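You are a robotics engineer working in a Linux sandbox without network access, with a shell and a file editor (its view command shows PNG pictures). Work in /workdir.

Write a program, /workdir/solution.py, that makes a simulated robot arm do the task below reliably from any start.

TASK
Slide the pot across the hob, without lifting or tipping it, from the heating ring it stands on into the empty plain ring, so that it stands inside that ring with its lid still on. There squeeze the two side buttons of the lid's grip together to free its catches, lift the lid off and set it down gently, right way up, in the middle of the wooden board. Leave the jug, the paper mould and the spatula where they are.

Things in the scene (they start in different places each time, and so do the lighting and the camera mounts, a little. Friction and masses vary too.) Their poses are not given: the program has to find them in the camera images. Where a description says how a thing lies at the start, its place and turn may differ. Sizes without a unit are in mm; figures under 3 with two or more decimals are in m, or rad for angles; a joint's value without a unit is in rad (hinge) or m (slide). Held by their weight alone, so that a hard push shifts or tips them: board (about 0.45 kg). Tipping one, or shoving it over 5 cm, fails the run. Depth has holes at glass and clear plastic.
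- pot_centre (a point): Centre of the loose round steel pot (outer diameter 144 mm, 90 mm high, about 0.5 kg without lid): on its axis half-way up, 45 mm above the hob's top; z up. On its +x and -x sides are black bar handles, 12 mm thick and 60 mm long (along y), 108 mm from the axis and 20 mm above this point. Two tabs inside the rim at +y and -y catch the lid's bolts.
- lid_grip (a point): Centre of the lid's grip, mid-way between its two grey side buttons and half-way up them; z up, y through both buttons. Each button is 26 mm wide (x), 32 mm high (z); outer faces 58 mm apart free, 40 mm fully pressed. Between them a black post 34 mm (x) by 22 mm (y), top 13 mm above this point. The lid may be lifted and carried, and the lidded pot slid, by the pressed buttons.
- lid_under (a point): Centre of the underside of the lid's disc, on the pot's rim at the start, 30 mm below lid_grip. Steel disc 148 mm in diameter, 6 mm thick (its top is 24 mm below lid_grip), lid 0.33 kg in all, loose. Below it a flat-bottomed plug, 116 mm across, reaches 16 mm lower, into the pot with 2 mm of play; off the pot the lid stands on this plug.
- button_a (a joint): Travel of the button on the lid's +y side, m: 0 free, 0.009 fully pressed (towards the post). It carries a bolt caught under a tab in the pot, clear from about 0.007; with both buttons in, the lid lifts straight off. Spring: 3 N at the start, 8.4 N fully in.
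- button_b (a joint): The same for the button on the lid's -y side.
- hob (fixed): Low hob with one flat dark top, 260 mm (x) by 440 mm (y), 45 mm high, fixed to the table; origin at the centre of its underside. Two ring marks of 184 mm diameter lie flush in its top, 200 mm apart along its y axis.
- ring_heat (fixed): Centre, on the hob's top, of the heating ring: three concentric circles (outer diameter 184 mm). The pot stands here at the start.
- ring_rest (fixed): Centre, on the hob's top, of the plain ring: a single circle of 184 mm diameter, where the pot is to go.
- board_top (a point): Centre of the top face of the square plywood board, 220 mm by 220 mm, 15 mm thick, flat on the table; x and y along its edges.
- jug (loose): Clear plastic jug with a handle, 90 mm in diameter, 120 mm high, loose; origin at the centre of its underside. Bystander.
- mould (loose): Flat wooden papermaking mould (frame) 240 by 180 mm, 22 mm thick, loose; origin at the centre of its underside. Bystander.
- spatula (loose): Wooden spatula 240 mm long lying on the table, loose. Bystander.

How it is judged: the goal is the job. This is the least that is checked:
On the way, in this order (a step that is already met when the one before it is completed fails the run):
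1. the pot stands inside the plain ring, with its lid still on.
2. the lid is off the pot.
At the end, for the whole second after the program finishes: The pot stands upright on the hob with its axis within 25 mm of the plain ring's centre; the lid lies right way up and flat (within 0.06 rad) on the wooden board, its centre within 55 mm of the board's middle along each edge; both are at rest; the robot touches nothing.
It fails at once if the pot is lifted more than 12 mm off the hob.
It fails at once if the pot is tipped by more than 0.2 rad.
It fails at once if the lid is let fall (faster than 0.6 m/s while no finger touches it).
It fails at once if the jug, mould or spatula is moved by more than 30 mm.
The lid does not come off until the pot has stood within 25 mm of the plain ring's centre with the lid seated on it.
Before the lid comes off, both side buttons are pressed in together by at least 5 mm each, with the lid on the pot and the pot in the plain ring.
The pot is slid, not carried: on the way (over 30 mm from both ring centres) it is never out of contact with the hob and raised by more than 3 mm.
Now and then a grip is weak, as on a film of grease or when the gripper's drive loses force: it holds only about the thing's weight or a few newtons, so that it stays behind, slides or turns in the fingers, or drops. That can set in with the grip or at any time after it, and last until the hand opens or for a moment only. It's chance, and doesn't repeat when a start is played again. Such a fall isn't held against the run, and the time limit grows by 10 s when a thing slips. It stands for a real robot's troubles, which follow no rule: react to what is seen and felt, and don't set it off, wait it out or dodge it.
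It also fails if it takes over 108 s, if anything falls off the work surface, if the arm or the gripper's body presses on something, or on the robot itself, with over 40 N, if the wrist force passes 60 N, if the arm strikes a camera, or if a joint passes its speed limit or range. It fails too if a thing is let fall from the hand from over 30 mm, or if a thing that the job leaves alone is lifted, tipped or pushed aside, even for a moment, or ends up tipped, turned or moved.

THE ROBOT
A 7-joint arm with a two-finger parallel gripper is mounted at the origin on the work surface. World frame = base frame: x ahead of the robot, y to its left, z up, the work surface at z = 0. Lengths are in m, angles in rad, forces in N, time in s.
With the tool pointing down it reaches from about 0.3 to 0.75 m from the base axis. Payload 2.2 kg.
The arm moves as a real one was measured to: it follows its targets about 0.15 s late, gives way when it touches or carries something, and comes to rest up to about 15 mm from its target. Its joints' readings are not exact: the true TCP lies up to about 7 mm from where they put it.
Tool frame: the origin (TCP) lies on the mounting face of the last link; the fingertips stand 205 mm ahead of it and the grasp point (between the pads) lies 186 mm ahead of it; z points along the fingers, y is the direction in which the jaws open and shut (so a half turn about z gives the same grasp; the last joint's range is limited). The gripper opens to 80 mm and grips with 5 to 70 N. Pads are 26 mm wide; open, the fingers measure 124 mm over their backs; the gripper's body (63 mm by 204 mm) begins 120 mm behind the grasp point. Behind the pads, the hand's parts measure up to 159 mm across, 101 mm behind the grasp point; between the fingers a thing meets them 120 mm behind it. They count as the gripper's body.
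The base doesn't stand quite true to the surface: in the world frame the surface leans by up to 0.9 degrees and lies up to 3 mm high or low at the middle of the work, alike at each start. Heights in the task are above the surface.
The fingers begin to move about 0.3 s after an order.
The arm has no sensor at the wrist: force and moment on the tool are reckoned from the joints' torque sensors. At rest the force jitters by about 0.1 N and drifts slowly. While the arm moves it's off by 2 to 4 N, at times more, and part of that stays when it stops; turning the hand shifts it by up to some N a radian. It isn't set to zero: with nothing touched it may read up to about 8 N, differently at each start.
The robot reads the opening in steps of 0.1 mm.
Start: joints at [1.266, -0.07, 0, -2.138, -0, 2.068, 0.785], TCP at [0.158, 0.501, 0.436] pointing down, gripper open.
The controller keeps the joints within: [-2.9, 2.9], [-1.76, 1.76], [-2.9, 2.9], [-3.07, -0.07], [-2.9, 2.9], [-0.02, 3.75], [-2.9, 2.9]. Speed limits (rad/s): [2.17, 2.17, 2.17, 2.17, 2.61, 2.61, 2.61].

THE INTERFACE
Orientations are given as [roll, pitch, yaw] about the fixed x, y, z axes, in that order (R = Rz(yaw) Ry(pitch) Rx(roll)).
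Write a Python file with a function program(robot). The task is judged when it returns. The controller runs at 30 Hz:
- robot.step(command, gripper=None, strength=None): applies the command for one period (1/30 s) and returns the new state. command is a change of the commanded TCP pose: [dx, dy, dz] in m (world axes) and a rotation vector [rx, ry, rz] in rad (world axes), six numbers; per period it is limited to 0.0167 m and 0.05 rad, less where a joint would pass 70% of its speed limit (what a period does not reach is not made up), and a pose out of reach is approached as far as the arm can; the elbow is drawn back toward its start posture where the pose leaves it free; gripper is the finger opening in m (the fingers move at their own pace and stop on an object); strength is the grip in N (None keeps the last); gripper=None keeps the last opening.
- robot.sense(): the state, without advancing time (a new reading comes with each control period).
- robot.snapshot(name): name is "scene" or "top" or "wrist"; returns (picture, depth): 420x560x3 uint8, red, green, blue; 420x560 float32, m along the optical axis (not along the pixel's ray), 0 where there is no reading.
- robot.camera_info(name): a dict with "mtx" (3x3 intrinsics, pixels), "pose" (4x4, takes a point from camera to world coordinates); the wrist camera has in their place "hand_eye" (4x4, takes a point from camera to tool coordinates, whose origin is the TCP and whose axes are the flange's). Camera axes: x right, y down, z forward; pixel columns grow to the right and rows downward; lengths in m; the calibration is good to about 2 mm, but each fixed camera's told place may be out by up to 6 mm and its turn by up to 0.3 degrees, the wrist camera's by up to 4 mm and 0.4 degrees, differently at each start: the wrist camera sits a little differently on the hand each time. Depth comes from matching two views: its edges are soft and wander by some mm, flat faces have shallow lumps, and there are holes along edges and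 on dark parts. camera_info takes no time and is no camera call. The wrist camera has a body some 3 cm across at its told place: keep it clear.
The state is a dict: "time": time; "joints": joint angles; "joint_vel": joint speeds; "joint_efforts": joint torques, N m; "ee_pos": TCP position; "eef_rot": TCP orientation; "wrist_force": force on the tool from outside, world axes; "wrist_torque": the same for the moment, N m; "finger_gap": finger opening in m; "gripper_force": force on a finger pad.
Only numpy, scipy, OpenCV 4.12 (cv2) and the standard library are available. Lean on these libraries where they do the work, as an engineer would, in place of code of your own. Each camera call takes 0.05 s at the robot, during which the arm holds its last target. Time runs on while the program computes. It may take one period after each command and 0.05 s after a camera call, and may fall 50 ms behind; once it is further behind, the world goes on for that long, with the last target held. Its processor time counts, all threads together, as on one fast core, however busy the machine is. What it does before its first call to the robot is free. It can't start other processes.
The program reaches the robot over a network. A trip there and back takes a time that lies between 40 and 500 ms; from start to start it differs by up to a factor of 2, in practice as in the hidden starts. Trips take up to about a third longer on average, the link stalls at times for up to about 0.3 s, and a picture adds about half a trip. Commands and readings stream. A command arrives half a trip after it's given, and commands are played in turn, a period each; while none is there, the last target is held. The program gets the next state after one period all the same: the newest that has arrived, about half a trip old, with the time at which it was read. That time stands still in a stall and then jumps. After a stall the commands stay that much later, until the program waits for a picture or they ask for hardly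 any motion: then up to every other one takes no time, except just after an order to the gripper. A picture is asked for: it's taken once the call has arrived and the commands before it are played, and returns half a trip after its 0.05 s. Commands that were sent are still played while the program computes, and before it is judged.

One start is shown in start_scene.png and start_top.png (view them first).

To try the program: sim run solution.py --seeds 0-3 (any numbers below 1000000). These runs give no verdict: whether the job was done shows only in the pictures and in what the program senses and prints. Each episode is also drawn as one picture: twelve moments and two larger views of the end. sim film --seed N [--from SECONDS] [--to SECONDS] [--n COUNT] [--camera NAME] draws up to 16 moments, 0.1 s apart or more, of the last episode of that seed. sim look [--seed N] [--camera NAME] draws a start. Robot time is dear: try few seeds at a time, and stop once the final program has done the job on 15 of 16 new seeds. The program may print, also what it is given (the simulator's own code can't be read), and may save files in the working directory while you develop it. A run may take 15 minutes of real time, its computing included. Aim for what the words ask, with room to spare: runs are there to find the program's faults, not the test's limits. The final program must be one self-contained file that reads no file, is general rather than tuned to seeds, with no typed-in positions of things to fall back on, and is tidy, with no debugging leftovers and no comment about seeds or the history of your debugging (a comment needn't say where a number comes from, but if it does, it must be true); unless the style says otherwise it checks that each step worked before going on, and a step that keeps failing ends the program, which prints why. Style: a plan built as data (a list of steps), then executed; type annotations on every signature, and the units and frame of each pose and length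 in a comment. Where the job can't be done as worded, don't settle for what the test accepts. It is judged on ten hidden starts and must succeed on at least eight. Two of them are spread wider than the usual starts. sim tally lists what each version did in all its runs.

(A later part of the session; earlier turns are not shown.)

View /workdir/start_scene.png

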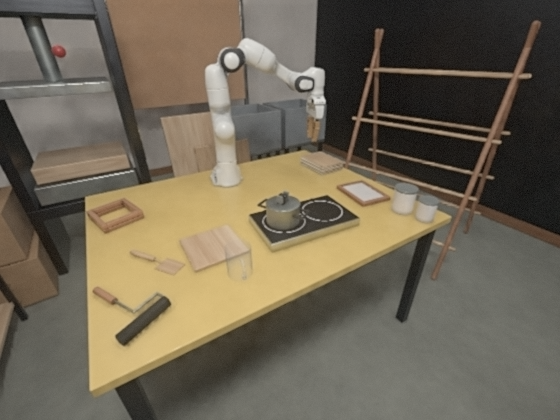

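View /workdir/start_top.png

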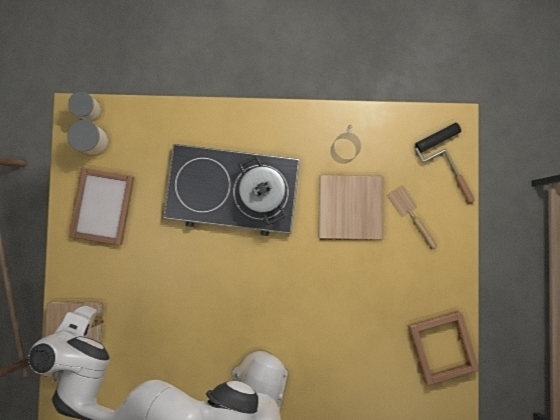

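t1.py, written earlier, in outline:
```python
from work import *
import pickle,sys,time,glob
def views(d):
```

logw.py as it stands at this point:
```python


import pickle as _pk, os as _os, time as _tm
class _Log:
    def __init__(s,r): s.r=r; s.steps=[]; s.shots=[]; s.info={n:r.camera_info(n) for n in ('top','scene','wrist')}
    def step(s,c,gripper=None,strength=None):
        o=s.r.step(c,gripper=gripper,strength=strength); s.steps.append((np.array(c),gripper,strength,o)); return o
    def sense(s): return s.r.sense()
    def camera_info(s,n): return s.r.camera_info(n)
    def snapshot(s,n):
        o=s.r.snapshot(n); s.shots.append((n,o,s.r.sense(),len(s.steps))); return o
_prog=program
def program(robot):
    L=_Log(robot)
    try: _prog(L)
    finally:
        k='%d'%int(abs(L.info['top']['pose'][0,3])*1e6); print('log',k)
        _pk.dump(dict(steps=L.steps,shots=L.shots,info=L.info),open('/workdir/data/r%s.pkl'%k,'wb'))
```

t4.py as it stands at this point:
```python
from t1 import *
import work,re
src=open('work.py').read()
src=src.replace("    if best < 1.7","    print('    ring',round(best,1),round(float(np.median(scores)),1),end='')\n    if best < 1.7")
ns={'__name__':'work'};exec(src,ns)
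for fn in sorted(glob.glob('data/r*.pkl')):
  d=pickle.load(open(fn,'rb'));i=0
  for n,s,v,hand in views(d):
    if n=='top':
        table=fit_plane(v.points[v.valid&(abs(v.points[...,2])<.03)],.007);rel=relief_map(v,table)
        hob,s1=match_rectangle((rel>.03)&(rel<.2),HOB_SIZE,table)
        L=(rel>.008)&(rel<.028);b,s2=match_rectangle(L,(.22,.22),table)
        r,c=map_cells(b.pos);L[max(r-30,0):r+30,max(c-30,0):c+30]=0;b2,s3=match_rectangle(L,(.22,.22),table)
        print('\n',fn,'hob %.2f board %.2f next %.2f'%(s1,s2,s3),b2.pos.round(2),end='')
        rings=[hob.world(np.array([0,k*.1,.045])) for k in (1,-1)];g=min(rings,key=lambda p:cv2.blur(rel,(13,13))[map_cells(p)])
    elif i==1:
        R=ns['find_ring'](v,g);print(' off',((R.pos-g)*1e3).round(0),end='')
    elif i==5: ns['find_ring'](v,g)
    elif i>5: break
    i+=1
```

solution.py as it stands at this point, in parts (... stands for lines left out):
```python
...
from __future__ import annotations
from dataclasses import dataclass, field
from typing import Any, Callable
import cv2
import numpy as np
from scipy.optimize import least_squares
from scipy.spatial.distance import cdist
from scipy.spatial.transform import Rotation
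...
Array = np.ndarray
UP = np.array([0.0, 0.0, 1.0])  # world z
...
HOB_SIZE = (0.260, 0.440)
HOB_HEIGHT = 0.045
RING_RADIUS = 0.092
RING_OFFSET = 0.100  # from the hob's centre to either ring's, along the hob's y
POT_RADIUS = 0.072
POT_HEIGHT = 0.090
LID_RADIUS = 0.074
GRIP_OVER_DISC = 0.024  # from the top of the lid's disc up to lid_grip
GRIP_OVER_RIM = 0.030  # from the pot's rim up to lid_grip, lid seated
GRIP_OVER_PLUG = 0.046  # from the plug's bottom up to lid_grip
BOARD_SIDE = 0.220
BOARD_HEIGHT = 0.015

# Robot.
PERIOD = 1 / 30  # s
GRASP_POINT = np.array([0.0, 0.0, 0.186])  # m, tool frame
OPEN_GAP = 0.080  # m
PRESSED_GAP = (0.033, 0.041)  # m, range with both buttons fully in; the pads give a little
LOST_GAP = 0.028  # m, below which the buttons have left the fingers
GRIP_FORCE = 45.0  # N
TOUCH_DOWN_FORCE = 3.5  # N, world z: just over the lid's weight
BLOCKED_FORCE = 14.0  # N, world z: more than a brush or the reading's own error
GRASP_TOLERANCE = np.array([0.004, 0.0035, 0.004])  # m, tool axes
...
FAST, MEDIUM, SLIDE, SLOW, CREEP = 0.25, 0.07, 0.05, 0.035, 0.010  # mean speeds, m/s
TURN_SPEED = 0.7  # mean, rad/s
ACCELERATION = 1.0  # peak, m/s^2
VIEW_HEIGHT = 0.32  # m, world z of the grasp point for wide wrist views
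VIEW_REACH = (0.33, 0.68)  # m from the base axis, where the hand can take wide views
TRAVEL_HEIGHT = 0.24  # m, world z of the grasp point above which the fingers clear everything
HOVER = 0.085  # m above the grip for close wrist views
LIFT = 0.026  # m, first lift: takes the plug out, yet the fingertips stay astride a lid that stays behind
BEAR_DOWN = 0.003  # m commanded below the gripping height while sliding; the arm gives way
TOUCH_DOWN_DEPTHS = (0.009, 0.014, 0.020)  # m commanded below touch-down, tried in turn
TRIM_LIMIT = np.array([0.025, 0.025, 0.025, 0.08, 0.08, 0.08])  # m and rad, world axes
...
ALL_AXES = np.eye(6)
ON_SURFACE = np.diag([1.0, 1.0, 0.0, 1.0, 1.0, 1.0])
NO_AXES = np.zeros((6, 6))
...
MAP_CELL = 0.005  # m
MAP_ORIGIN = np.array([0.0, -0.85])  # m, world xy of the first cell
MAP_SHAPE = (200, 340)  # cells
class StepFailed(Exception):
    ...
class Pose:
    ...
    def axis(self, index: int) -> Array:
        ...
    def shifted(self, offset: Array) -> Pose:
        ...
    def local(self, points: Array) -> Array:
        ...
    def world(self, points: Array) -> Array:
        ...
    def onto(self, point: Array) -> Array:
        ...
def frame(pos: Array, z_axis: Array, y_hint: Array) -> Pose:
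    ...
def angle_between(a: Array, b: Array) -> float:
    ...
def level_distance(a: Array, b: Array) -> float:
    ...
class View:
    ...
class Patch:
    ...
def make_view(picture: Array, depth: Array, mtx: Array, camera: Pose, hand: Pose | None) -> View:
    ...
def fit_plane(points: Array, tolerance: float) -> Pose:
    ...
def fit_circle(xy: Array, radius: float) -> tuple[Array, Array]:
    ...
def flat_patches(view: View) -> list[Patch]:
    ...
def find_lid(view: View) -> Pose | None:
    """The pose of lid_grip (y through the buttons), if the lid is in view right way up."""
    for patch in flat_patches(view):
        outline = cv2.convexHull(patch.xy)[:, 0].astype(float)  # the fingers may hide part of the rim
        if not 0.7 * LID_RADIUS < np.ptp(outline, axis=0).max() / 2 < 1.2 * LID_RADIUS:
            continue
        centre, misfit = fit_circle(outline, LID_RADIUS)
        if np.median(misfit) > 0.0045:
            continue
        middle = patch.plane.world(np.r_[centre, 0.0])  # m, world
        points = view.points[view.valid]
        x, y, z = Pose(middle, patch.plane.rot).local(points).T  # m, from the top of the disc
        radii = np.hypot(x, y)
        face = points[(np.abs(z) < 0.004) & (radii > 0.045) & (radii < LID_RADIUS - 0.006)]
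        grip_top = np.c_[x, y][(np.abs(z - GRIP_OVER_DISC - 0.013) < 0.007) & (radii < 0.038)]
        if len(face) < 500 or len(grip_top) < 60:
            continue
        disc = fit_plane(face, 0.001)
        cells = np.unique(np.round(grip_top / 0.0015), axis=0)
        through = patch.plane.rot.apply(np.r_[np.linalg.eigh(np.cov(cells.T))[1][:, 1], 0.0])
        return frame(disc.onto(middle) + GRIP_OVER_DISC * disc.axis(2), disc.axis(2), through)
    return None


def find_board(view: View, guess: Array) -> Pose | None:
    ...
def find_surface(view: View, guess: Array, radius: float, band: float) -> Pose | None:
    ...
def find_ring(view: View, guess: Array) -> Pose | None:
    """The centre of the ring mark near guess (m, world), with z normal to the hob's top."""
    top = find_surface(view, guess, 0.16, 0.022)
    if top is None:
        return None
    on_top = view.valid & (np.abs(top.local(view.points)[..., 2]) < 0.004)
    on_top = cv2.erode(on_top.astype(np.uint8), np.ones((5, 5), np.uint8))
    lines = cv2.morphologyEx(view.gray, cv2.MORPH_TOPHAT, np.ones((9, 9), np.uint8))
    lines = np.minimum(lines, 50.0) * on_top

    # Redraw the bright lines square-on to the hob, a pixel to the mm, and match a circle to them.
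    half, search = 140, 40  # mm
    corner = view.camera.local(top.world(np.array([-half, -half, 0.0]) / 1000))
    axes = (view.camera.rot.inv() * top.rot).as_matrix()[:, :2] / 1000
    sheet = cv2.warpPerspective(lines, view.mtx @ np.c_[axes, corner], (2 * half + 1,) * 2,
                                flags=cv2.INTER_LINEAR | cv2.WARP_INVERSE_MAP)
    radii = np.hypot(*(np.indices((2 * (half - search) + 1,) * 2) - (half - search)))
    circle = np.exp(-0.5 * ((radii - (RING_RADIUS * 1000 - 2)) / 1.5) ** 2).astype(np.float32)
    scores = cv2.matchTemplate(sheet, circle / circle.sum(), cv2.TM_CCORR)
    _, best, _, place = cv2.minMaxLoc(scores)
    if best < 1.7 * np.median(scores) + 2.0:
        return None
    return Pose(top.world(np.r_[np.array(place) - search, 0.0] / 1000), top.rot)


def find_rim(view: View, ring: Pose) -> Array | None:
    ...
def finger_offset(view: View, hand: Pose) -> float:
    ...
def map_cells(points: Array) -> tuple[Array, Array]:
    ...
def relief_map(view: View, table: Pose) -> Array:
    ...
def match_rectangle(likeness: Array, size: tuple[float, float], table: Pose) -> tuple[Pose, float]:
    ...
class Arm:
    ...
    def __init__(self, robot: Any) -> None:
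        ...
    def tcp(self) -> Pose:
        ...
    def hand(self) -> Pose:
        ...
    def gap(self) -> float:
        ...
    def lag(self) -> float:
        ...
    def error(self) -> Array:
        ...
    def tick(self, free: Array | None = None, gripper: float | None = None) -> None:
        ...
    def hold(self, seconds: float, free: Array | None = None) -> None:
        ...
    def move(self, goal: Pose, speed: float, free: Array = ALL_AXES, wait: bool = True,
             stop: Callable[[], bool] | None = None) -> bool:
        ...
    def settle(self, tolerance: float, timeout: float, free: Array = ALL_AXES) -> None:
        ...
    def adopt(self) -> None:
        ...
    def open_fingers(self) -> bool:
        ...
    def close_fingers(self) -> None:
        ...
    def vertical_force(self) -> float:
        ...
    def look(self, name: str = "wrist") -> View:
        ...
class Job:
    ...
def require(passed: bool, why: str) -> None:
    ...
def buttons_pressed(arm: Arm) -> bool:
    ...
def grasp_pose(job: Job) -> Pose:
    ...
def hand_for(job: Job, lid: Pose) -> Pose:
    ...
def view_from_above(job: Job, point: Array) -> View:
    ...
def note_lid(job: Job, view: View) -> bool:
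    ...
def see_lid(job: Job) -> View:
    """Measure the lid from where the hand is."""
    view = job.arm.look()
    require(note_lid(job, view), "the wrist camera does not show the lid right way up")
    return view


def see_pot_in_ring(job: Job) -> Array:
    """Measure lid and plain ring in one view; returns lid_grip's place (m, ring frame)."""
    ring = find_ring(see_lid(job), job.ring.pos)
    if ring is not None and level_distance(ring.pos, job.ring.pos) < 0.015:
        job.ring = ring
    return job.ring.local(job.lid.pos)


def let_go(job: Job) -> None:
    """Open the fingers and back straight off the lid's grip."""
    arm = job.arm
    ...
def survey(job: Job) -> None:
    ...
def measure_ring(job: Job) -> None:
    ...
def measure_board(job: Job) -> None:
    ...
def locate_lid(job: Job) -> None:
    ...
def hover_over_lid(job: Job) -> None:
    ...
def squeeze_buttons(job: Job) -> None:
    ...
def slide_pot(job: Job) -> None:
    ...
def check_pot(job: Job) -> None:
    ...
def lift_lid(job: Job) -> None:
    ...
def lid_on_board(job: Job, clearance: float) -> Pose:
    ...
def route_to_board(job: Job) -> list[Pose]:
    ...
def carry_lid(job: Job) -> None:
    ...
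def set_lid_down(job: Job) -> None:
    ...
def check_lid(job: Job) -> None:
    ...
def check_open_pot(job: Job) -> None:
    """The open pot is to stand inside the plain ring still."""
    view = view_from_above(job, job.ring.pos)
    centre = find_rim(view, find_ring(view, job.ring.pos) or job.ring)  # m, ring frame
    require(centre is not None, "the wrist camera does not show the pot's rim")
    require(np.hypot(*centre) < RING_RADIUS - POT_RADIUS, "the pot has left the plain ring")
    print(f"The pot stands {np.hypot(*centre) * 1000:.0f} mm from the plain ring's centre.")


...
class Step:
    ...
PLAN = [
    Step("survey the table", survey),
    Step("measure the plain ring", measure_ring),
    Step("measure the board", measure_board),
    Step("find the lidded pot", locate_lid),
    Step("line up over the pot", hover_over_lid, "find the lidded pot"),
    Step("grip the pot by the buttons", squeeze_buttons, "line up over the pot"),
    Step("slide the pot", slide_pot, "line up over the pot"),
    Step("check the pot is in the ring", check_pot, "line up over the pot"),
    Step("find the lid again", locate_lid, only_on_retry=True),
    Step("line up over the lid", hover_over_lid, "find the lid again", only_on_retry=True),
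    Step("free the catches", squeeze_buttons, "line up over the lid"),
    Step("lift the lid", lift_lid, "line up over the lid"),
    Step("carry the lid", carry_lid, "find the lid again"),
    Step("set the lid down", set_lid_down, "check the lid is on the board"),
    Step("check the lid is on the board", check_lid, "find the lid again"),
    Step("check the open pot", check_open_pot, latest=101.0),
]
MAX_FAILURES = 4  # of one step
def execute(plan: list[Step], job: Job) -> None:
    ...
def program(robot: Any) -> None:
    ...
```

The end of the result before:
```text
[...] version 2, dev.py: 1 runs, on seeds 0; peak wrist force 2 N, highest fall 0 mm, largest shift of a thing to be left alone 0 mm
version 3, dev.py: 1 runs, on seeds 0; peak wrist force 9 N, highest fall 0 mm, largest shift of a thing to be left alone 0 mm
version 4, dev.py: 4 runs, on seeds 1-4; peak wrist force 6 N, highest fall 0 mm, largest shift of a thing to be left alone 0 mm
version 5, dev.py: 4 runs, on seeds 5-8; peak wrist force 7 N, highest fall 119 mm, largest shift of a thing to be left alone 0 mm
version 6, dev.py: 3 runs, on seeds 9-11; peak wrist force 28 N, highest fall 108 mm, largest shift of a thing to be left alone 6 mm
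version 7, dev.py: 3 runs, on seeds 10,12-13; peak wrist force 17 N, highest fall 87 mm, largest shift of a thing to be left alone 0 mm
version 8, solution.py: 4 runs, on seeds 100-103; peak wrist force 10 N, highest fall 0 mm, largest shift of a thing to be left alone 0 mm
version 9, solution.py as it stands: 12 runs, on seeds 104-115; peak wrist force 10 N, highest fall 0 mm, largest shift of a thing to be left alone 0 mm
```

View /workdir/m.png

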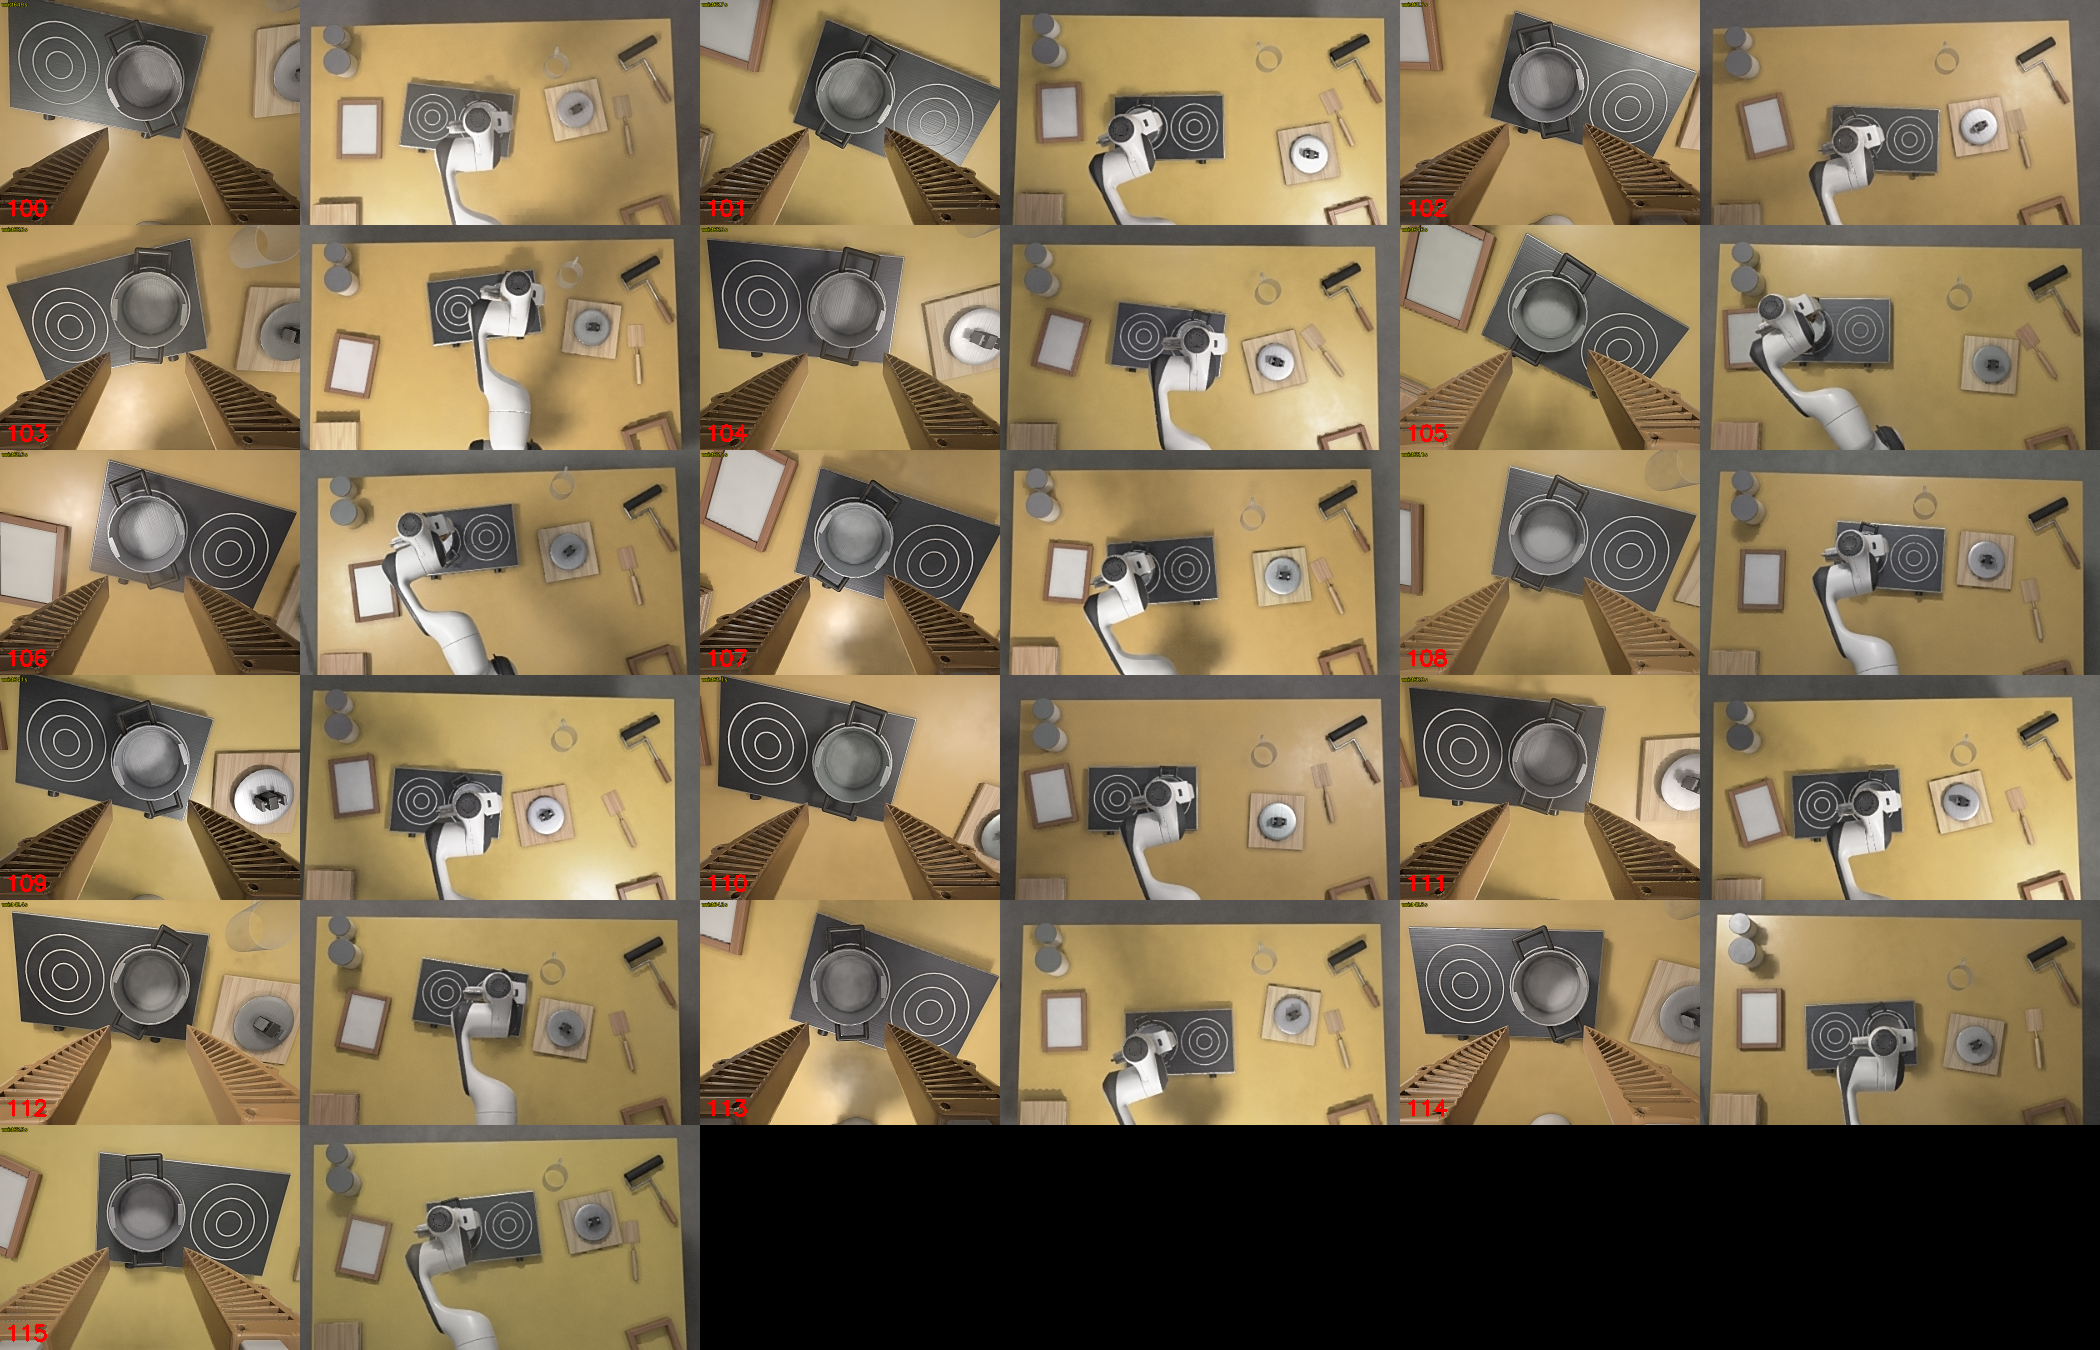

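```bash
cd /workdir; cat solution.py logw.py > dev.py; sim run dev.py --seeds 115 | tee o.txt; k=$(grep -o 'log [0-9]*' o.txt | cut -d' ' -f2); cat > t5.py <<'E'
import sys,glob
from t1 import *
src=open('solution.py').read().replace("    if best < 1.7","    global DBG; DBG=(best,float(np.median(scores)),sheet,scores)\n    if best < 1.7")
ns={'__name__':'work'};exec(src,ns)
ims=[]
for k in sys.argv[1:]:
  d=pickle.load(open('data/r%s.pkl'%k,'rb'));V=list(views(d))
  v=V[0][2];table=fit_plane(v.points[v.valid&(abs(v.points[...,2])<.03)],.007);rel=relief_map(v,table)
  hob,s1=match_rectangle((rel>.03)&(rel<.2),HOB_SIZE,table)
  g=min([hob.world(np.array([0,k*.1,.045])) for k in (1,-1)],key=lambda p:cv2.blur(rel,(13,13))[map_cells(p)])
  R0=ns['find_ring'](V[1][2],g);print(k)
  for n,s,v,hand in V[5:]:
    if level_distance(hand.pos,R0.pos)>.08: continue
    R=ns['find_ring'](v,R0.pos);D=ns['DBG'];L=find_lid(v);rim=find_rim(v,R0)
    print('  %.1f z %.2f'%(s['time'],hand.pos[2]),'ring shift',R and ((R.pos-R0.pos)*1e3).round(0)[:2],'score %.1f/%.1f'%D[:2],'lid',L and (R0.local(L.pos)*1e3).round(0),'rim',None if L or rim is None else (rim*1e3).round(0))
    if hand.pos[2]>.3 and len(ims)<3: ims.append(np.hstack([v.gray.astype('u1'),cv2.resize((D[2]*5).astype('u1'),(420,420))]))
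cv2.imwrite('m.png',np.vstack(ims))
E
OMP_NUM_THREADS=1 python3 t5.py $k 475860 461150 478382 448537
```

View /workdir/m.png

```text
seed 115: ran (51.38 s, 1.08 s of it while the program computed)
  peaks (forces smoothed over 0.04 s; joint_speed as a share of its limit): {'wrist_N': 5.86, 'joint_speed': 0.35}
  printed:
    The lid lies 2 mm from the board's middle, tilted by 0.002 rad.
    The pot stands 9 mm from the plain ring's centre.
    49.8 s: done, the pot is in the plain ring and its lid on the board.
    log 443027
seed 115 drawn, picture: /workdir/pics/film_35_115.png
1 run
443027
  21.7 z 0.17 ring shift [-1.  4.] score 10.0/2.0 lid [  5.  -8. 120.] rim None
  23.1 z 0.17 ring shift [0. 3.] score 7.8/1.9 lid [  3.   2. 120.] rim None
  26.2 z 0.24 ring shift [1. 2.] score 9.7/2.3 lid [  5.   2. 120.] rim None
  30.1 z 0.16 ring shift [-1.  2.] score 8.9/2.0 lid [  2.   1. 120.] rim None
  35.1 z 0.18 ring shift [0. 3.] score 7.4/1.9 lid [ -2.  -1. 140.] rim None
  49.8 z 0.32 ring shift None score 6.0/2.5 lid None rim [11. -1.]
475860
  23.1 z 0.17 ring shift [-1.  2.] score 9.1/2.2 lid [  1.  -9. 120.] rim None
  24.6 z 0.17 ring shift [-1.  1.] score 7.7/2.0 lid [  3.   0. 120.] rim None
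  27.9 z 0.25 ring shift [1. 0.] score 8.8/2.2 lid [  7.  -1. 120.] rim None
  31.9 z 0.17 ring shift [-2.  0.] score 8.1/1.9 lid [  2.  -0. 121.] rim None
  34.2 z 0.17 ring shift [-1.  1.] score 6.8/1.8 lid [  3.   1. 120.] rim None
  39.4 z 0.19 ring shift [-1.  0.] score 6.2/1.7 lid [ -1.  -3. 140.] rim None
  72.3 z 0.32 ring shift [ 4. -1.] score 11.4/2.9 lid None rim [12. -3.]
461150
  21.6 z 0.17 ring shift [0. 2.] score 10.2/2.1 lid [  0.  -7. 119.] rim None
  22.9 z 0.17 ring shift [0. 1.] score 8.5/2.0 lid [  4.  -0. 119.] rim None
  26.1 z 0.25 ring shift [2. 0.] score 9.4/2.3 lid [  5.  -1. 120.] rim None
  30.0 z 0.17 ring shift [-1.  0.] score 8.5/2.0 lid [  3.  -1. 120.] rim None
  35.0 z 0.19 ring shift [0. 1.] score 7.6/1.7 lid [ -1.  -4. 139.] rim None
  42.7 z 0.26 ring shift [1. 2.] score 13.3/2.4 lid [  9.  -4. 130.] rim None
  46.5 z 0.18 ring shift [0. 1.] score 11.1/2.1 lid [  7.  -3. 130.] rim None
  51.6 z 0.20 ring shift [0. 1.] score 11.1/2.1 lid [  3.  -8. 149.] rim None
  66.7 z 0.32 ring shift [-1.  3.] score 13.9/2.9 lid None rim [ 9. -2.]
478382
  22.2 z 0.17 ring shift [3. 1.] score 9.1/2.3 lid [  1.  -7. 120.] rim None
  23.5 z 0.17 ring shift [3. 0.] score 9.4/2.3 lid [  4.   1. 120.] rim None
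  26.6 z 0.25 ring shift [ 4. -2.] score 10.3/2.7 lid [  8.   2. 120.] rim None
  30.5 z 0.17 ring shift [2. 0.] score 9.4/2.4 lid [  6.   3. 121.] rim None
  39.4 z 0.25 ring shift [ 5. -1.] score 10.8/2.8 lid [  6.  -2. 121.] rim None
  43.4 z 0.17 ring shift [3. 0.] score 9.6/2.4 lid [  2.  -1. 120.] rim None
  48.4 z 0.19 ring shift [3. 0.] score 8.6/2.2 lid [ -2.  -2. 140.] rim None
  62.9 z 0.32 ring shift [ 3. -2.] score 13.6/3.8 lid None rim [ 7. -7.]
448537
  22.2 z 0.17 ring shift [1. 4.] score 9.3/2.4 lid [  3.  -3. 119.] rim None
  23.5 z 0.17 ring shift [1. 4.] score 9.3/2.4 lid [  3.  -2. 119.] rim None
  24.8 z 0.17 ring shift [1. 4.] score 9.6/2.5 lid [  2.  -1. 119.] rim None
  28.1 z 0.25 ring shift [2. 2.] score 10.1/2.8 lid [  3.  -2. 119.] rim None
  32.0 z 0.17 ring shift [1. 4.] score 9.7/2.5 lid [  1.  -0. 119.] rim None
  37.2 z 0.21 ring shift [2. 3.] score 10.1/2.3 lid [ -4.  -4. 160.] rim None
  68.7 z 0.32 ring shift [1. 3.] score 12.4/3.1 lid [ 50. -80.  23.] rim None
```

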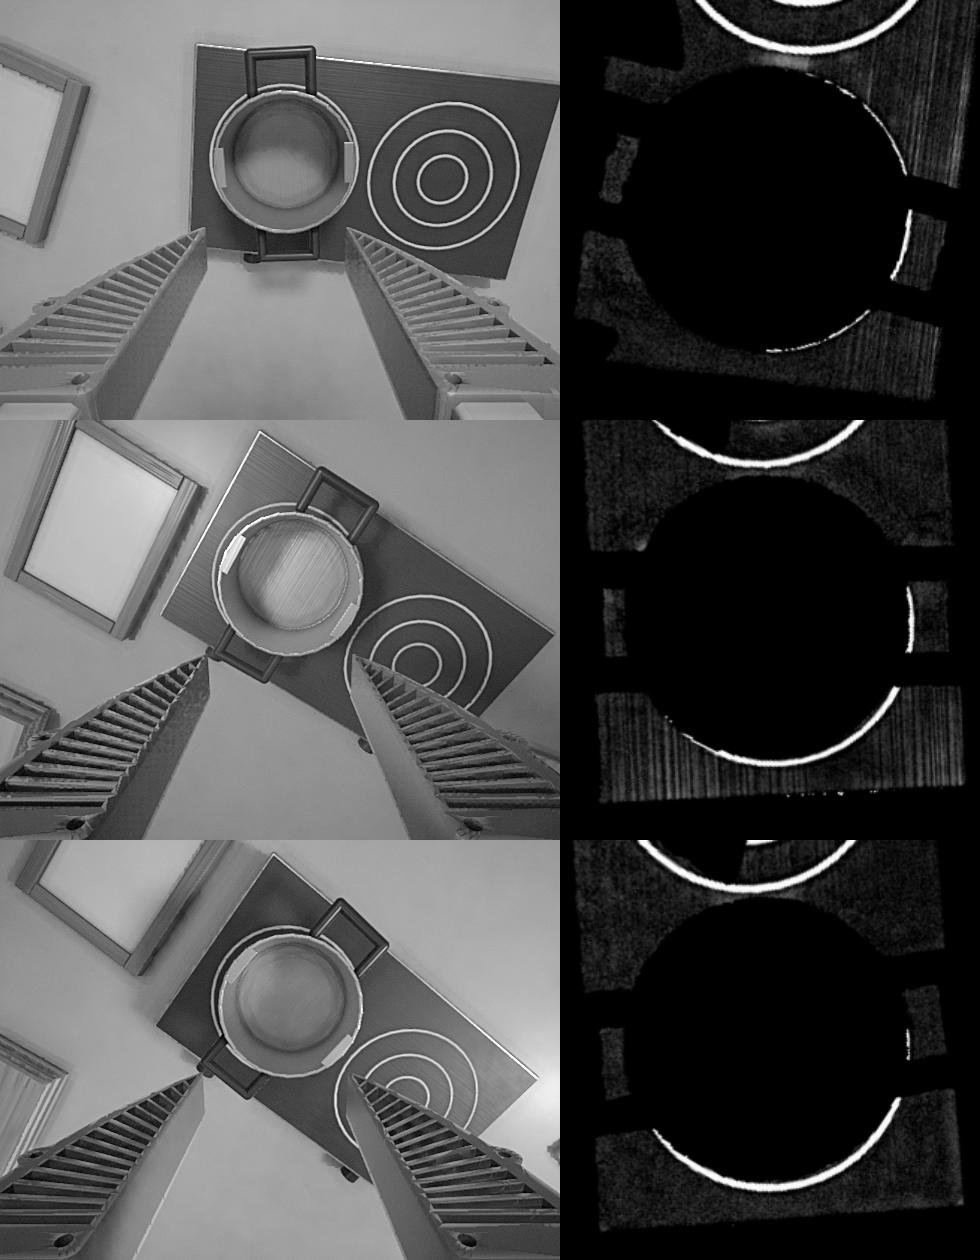

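```bash
cd /workdir; cp solution.py prev.py; python3 - <<'E'
s=open('solution.py').read()
def rep(a,b,n=1):
    global s
    assert s.count(a)==n,(a,s.count(a))
    s=s.replace(a,b)
rep('''        grip_top = np.c_[x, y][(np.abs(z - GRIP_OVER_DISC - 0.013) < 0.007) & (radii < 0.038)]
        if len(face) < 500 or len(grip_top) < 60:
''','''        at_top = np.abs(z - GRIP_OVER_DISC - POST_OVER_GRIP) < 0.007
        grip_top = np.c_[x, y][at_top & (radii < 0.038)]
        if len(face) < 500 or np.sum(at_top & (radii < 0.010)) < 60:  # no disc, or no post in its middle
''')
rep("GRIP_OVER_RIM =","POST_OVER_GRIP = 0.013  # from lid_grip up to the top of the post\nGRIP_OVER_RIM =")
rep('''def see_pot_in_ring(job: Job) -> Array:
    """Measure lid and plain ring in one view; returns lid_grip's place (m, ring frame)."""
    ring = find_ring(see_lid(job), job.ring.pos)
    if ring is not None and level_distance(ring.pos, job.ring.pos) < 0.015:
        job.ring = ring
''','''def note_ring(job: Job, view: View) -> None:
    """Refine the plain ring from the arc the pot leaves in view; a match far off is the other ring's."""
    ring = find_ring(view, job.ring.pos)
    if ring is not None and level_distance(ring.pos, job.ring.pos) < 0.010:
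        job.ring = ring


def see_pot_in_ring(job: Job) -> Array:
    """Measure lid and plain ring in one view; returns lid_grip's place (m, ring frame)."""
    note_ring(job, see_lid(job))
''')
rep("    centre = find_rim(view, find_ring(view, job.ring.pos) or job.ring)","    note_ring(job, view)\n    centre = find_rim(view, job.ring)")
open('solution.py','w').write(s)
E
cat > t6.py <<'E'
from t1 import *
import prev,solution
src=open('solution.py').read().replace("        disc = fit_plane(face","        CNT.append(int(np.sum(at_top & (radii < 0.010))))\n        disc = fit_plane(face")
ns={'__name__':'work','CNT':[]};exec(src,ns);tot=0
for fn in sorted(glob.glob('data/r*.pkl')):
  for n,s,v,hand in views(pickle.load(open(fn,'rb'))):
    if n!='wrist': continue
    a,b=prev.find_lid(v),ns['find_lid'](v);tot+=1
    if (a is None)!=(b is None) or (a and np.linalg.norm(a.pos-b.pos)>1e-4): print(fn,s['time'],f(a),f(b))
print(tot,len(ns['CNT']),sorted(ns['CNT'])[:15])
E
OMP_NUM_THREADS=1 python3 t6.py
```

```text
data/r438352.pkl 3.3417 ([572.4, 148.4, 172.7], [-1.1, -0.1, 9.2]) None
data/r448537.pkl 68.6917 ([547.7, -59.0, 76.1], [0.4, 1.6, 124.9]) None
data/r453001.pkl 3.7667 ([576.3, 97.2, 168.8], [-1.1, -0.5, 4.3]) None
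data/r453001.pkl 7.375 ([613.0, 8.4, 66.7], [0.3, -0.4, 118.3]) None
data/r459058.pkl 3.5 ([514.3, 45.4, 171.1], [-1.0, -0.5, -1.6]) None
data/r475860.pkl 3.5333 ([574.7, 120.4, 172.0], [-0.9, -0.8, 0.1]) None
data/r478382.pkl 6.8833 ([787.8, -123.7, 28.7], [-1.4, -0.3, -3.8]) None
241 205 [164, 186, 200, 213, 219, 228, 230, 231, 231, 233, 234, 234, 234, 235, 235]
```

```bash
cd /workdir; sim run solution.py --seeds 200-207 | grep -v drawn
```

```text
seed 200: ran (56.91 s, 0.99 s of it while the program computed)
  peaks (forces smoothed over 0.04 s; joint_speed as a share of its limit): {'wrist_N': 5.22, 'joint_speed': 0.41}
  printed:
    The lid lies 3 mm from the board's middle, tilted by 0.001 rad.
    The pot stands 6 mm from the plain ring's centre.
    55.4 s: done, the pot is in the plain ring and its lid on the board.
seed 201: ran (57.82 s, 1.02 s of it while the program computed)
  peaks (forces smoothed over 0.04 s; joint_speed as a share of its limit): {'wrist_N': 5.99, 'joint_speed': 0.41}
  printed:
    The lid lies 1 mm from the board's middle, tilted by 0.000 rad.
    The pot stands 8 mm from the plain ring's centre.
    56.3 s: done, the pot is in the plain ring and its lid on the board.
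seed 202: ran (55.52 s, 1.04 s of it while the program computed)
  peaks (forces smoothed over 0.04 s; joint_speed as a share of its limit): {'wrist_N': 7.61, 'joint_speed': 0.31}
  printed:
    The lid lies 2 mm from the board's middle, tilted by 0.001 rad.
    The pot stands 10 mm from the plain ring's centre.
    54.0 s: done, the pot is in the plain ring and its lid on the board.
seed 203: ran (56.45 s, 0.9 s of it while the program computed)
  peaks (forces smoothed over 0.04 s; joint_speed as a share of its limit): {'wrist_N': 6.49, 'joint_speed': 0.38}
  printed:
    The lid lies 4 mm from the board's middle, tilted by 0.001 rad.
    The pot stands 9 mm from the plain ring's centre.
    54.9 s: done, the pot is in the plain ring and its lid on the board.
seed 204: ran (57.97 s, 1.02 s of it while the program computed)
  peaks (forces smoothed over 0.04 s; joint_speed as a share of its limit): {'wrist_N': 7.06, 'joint_speed': 0.4}
  printed:
    The lid lies 4 mm from the board's middle, tilted by 0.001 rad.
    The pot stands 6 mm from the plain ring's centre.
    56.4 s: done, the pot is in the plain ring and its lid on the board.
seed 205: ran (56.53 s, 0.92 s of it while the program computed)
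  peaks (forces smoothed over 0.04 s; joint_speed as a share of its limit): {'wrist_N': 6.26, 'joint_speed': 0.42}
  printed:
    The lid lies 2 mm from the board's middle, tilted by 0.001 rad.
    The pot stands 11 mm from the plain ring's centre.
    55.0 s: done, the pot is in the plain ring and its lid on the board.
seed 206: ran (50.89 s, 0.94 s of it while the program computed)
  peaks (forces smoothed over 0.04 s; joint_speed as a share of its limit): {'wrist_N': 6.14, 'joint_speed': 0.36}
  printed:
    The lid lies 3 mm from the board's middle, tilted by 0.001 rad.
    The pot stands 8 mm from the plain ring's centre.
    49.5 s: done, the pot is in the plain ring and its lid on the board.
seed 207: ran (59.78 s, 1.03 s of it while the program computed)
  peaks (forces smoothed over 0.04 s; joint_speed as a share of its limit): {'wrist_N': 6.37, 'joint_speed': 0.4}
  printed:
    The lid lies 4 mm from the board's middle, tilted by 0.001 rad.
    The pot stands 9 mm from the plain ring's centre.
    58.2 s: done, the pot is in the plain ring and its lid on the board.
8 run
```

```bash
cd /workdir; sim run solution.py --seeds 208-215 | grep -v drawn; python3 - <<'E'
import cv2,glob,numpy as np
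fs=sorted([f for f in glob.glob('pics/film_*_2??.png')],key=lambda f:f[-7:])
t=[]
for f in fs:
    im=cv2.imread(f)[675:];a=cv2.resize(im[:,:600],(300,225));b=cv2.resize(im[100:370,660:1140],(400,225));x=np.hstack([a,b]);cv2.putText(x,f[-7:-4],(5,215),0,.7,(0,0,255),2);t.append(x)
t+=[np.zeros_like(t[0])]*(18-len(t))
cv2.imwrite('m.png',np.vstack([np.hstack(t[i:i+3]) for i in range(0,18,3)]))
E
sim tally | tail -4; grep -nE 'DBG|seed|open\(' solution.py
```

View /workdir/m.png

```text
seed 208: ran (62.2 s, 1.05 s of it while the program computed)
  peaks (forces smoothed over 0.04 s; joint_speed as a share of its limit): {'wrist_N': 7.64, 'joint_speed': 0.32}
  printed:
    The lid lies 2 mm from the board's middle, tilted by 0.000 rad.
    The pot stands 3 mm from the plain ring's centre.
    60.6 s: done, the pot is in the plain ring and its lid on the board.
seed 209: ran (57.05 s, 1.14 s of it while the program computed)
  peaks (forces smoothed over 0.04 s; joint_speed as a share of its limit): {'wrist_N': 6.48, 'joint_speed': 0.38}
  printed:
    The lid lies 1 mm from the board's middle, tilted by 0.001 rad.
    The pot stands 11 mm from the plain ring's centre.
    55.5 s: done, the pot is in the plain ring and its lid on the board.
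seed 210: ran (62.22 s, 0.97 s of it while the program computed)
  peaks (forces smoothed over 0.04 s; joint_speed as a share of its limit): {'wrist_N': 4.91, 'joint_speed': 0.36}
  printed:
    The lid lies 2 mm from the board's middle, tilted by 0.001 rad.
    The pot stands 8 mm from the plain ring's centre.
    60.7 s: done, the pot is in the plain ring and its lid on the board.
seed 211: ran (51.28 s, 0.82 s of it while the program computed)
  peaks (forces smoothed over 0.04 s; joint_speed as a share of its limit): {'wrist_N': 6.73, 'joint_speed': 0.39}
  printed:
    The lid lies 3 mm from the board's middle, tilted by 0.000 rad.
    The pot stands 4 mm from the plain ring's centre.
    49.8 s: done, the pot is in the plain ring and its lid on the board.
seed 212: ran (52.37 s, 0.68 s of it while the program computed)
  peaks (forces smoothed over 0.04 s; joint_speed as a share of its limit): {'wrist_N': 5.82, 'joint_speed': 0.37}
  printed:
    The lid lies 2 mm from the board's middle, tilted by 0.002 rad.
    The pot stands 6 mm from the plain ring's centre.
    50.9 s: done, the pot is in the plain ring and its lid on the board.
seed 213: ran (52.23 s, 0.72 s of it while the program computed)
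  peaks (forces smoothed over 0.04 s; joint_speed as a share of its limit): {'wrist_N': 6.52, 'joint_speed': 0.39}
  printed:
    The lid lies 2 mm from the board's middle, tilted by 0.001 rad.
    The pot stands 7 mm from the plain ring's centre.
    50.8 s: done, the pot is in the plain ring and its lid on the board.
seed 214: ran (55.75 s, 0.81 s of it while the program computed)
  peaks (forces smoothed over 0.04 s; joint_speed as a share of its limit): {'wrist_N': 9.57, 'joint_speed': 0.36}
  printed:
    The lid lies 7 mm from the board's middle, tilted by 0.001 rad.
    The pot stands 7 mm from the plain ring's centre.
    54.3 s: done, the pot is in the plain ring and its lid on the board.
seed 215: ran (51.02 s, 0.79 s of it while the program computed)
  peaks (forces smoothed over 0.04 s; joint_speed as a share of its limit): {'wrist_N': 5.2, 'joint_speed': 0.51}
  printed:
    The lid lies 4 mm from the board's middle, tilted by 0.001 rad.
    The pot stands 9 mm from the plain ring's centre.
    49.5 s: done, the pot is in the plain ring and its lid on the board.
8 run
version 8, solution.py: 4 runs, on seeds 100-103; peak wrist force 10 N, highest fall 0 mm, largest shift of a thing to be left alone 0 mm
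version 9, solution.py: 12 runs, on seeds 104-115; peak wrist force 10 N, highest fall 0 mm, largest shift of a thing to be left alone 0 mm
version 10, dev.py: 1 runs, on seeds 115; peak wrist force 6 N, highest fall 0 mm, largest shift of a thing to be left alone 0 mm
version 11, solution.py as it stands: 16 runs, on seeds 200-215; peak wrist force 10 N, highest fall 0 mm, largest shift of a thing to be left alone 0 mm
```

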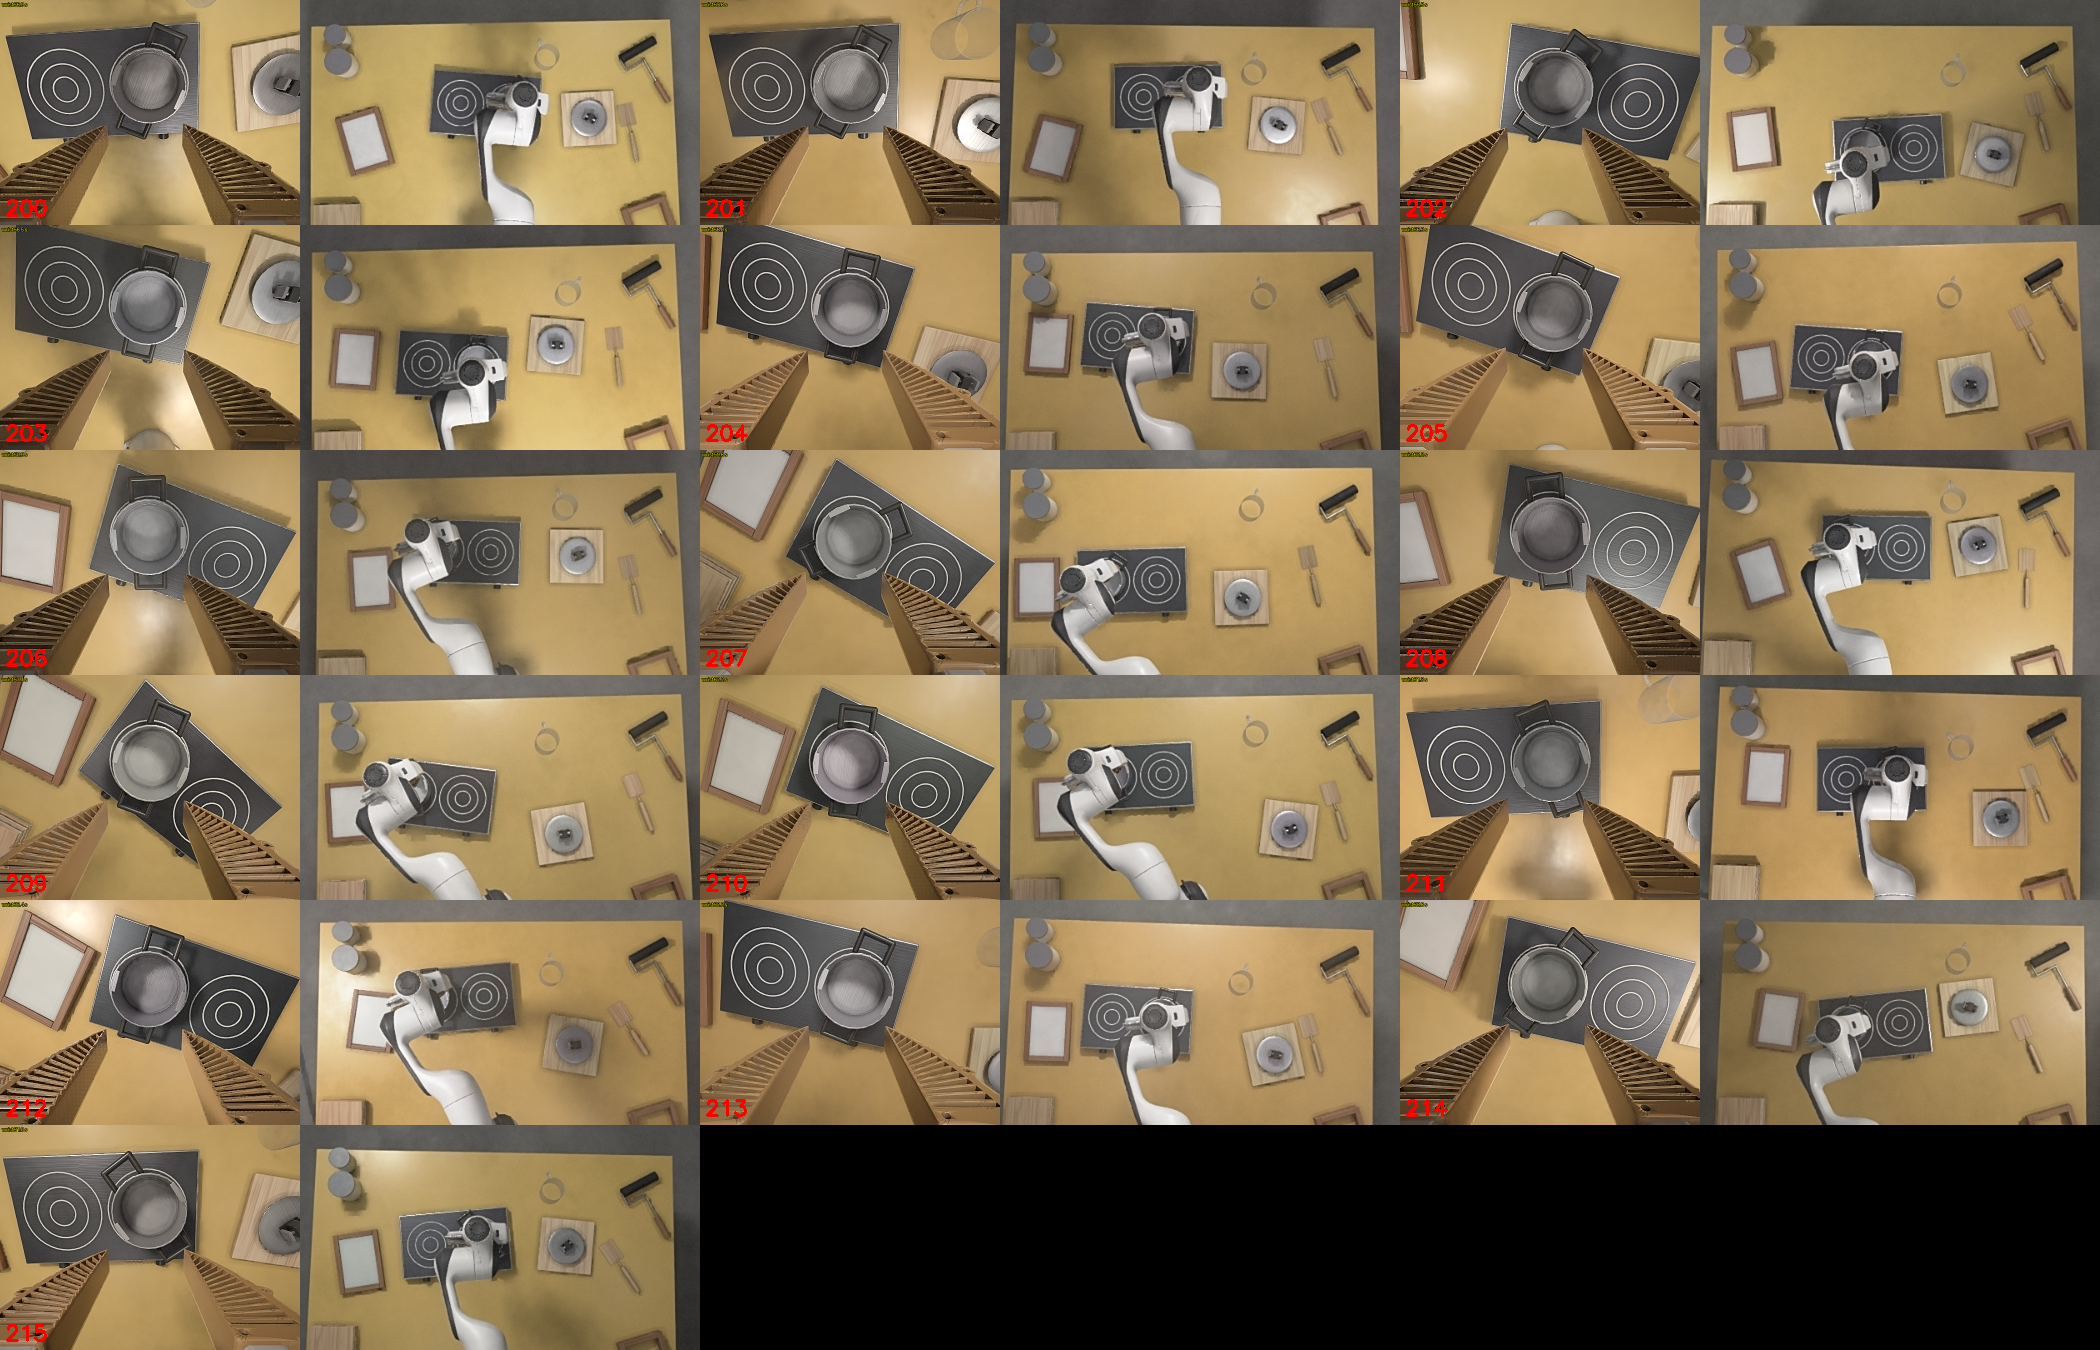

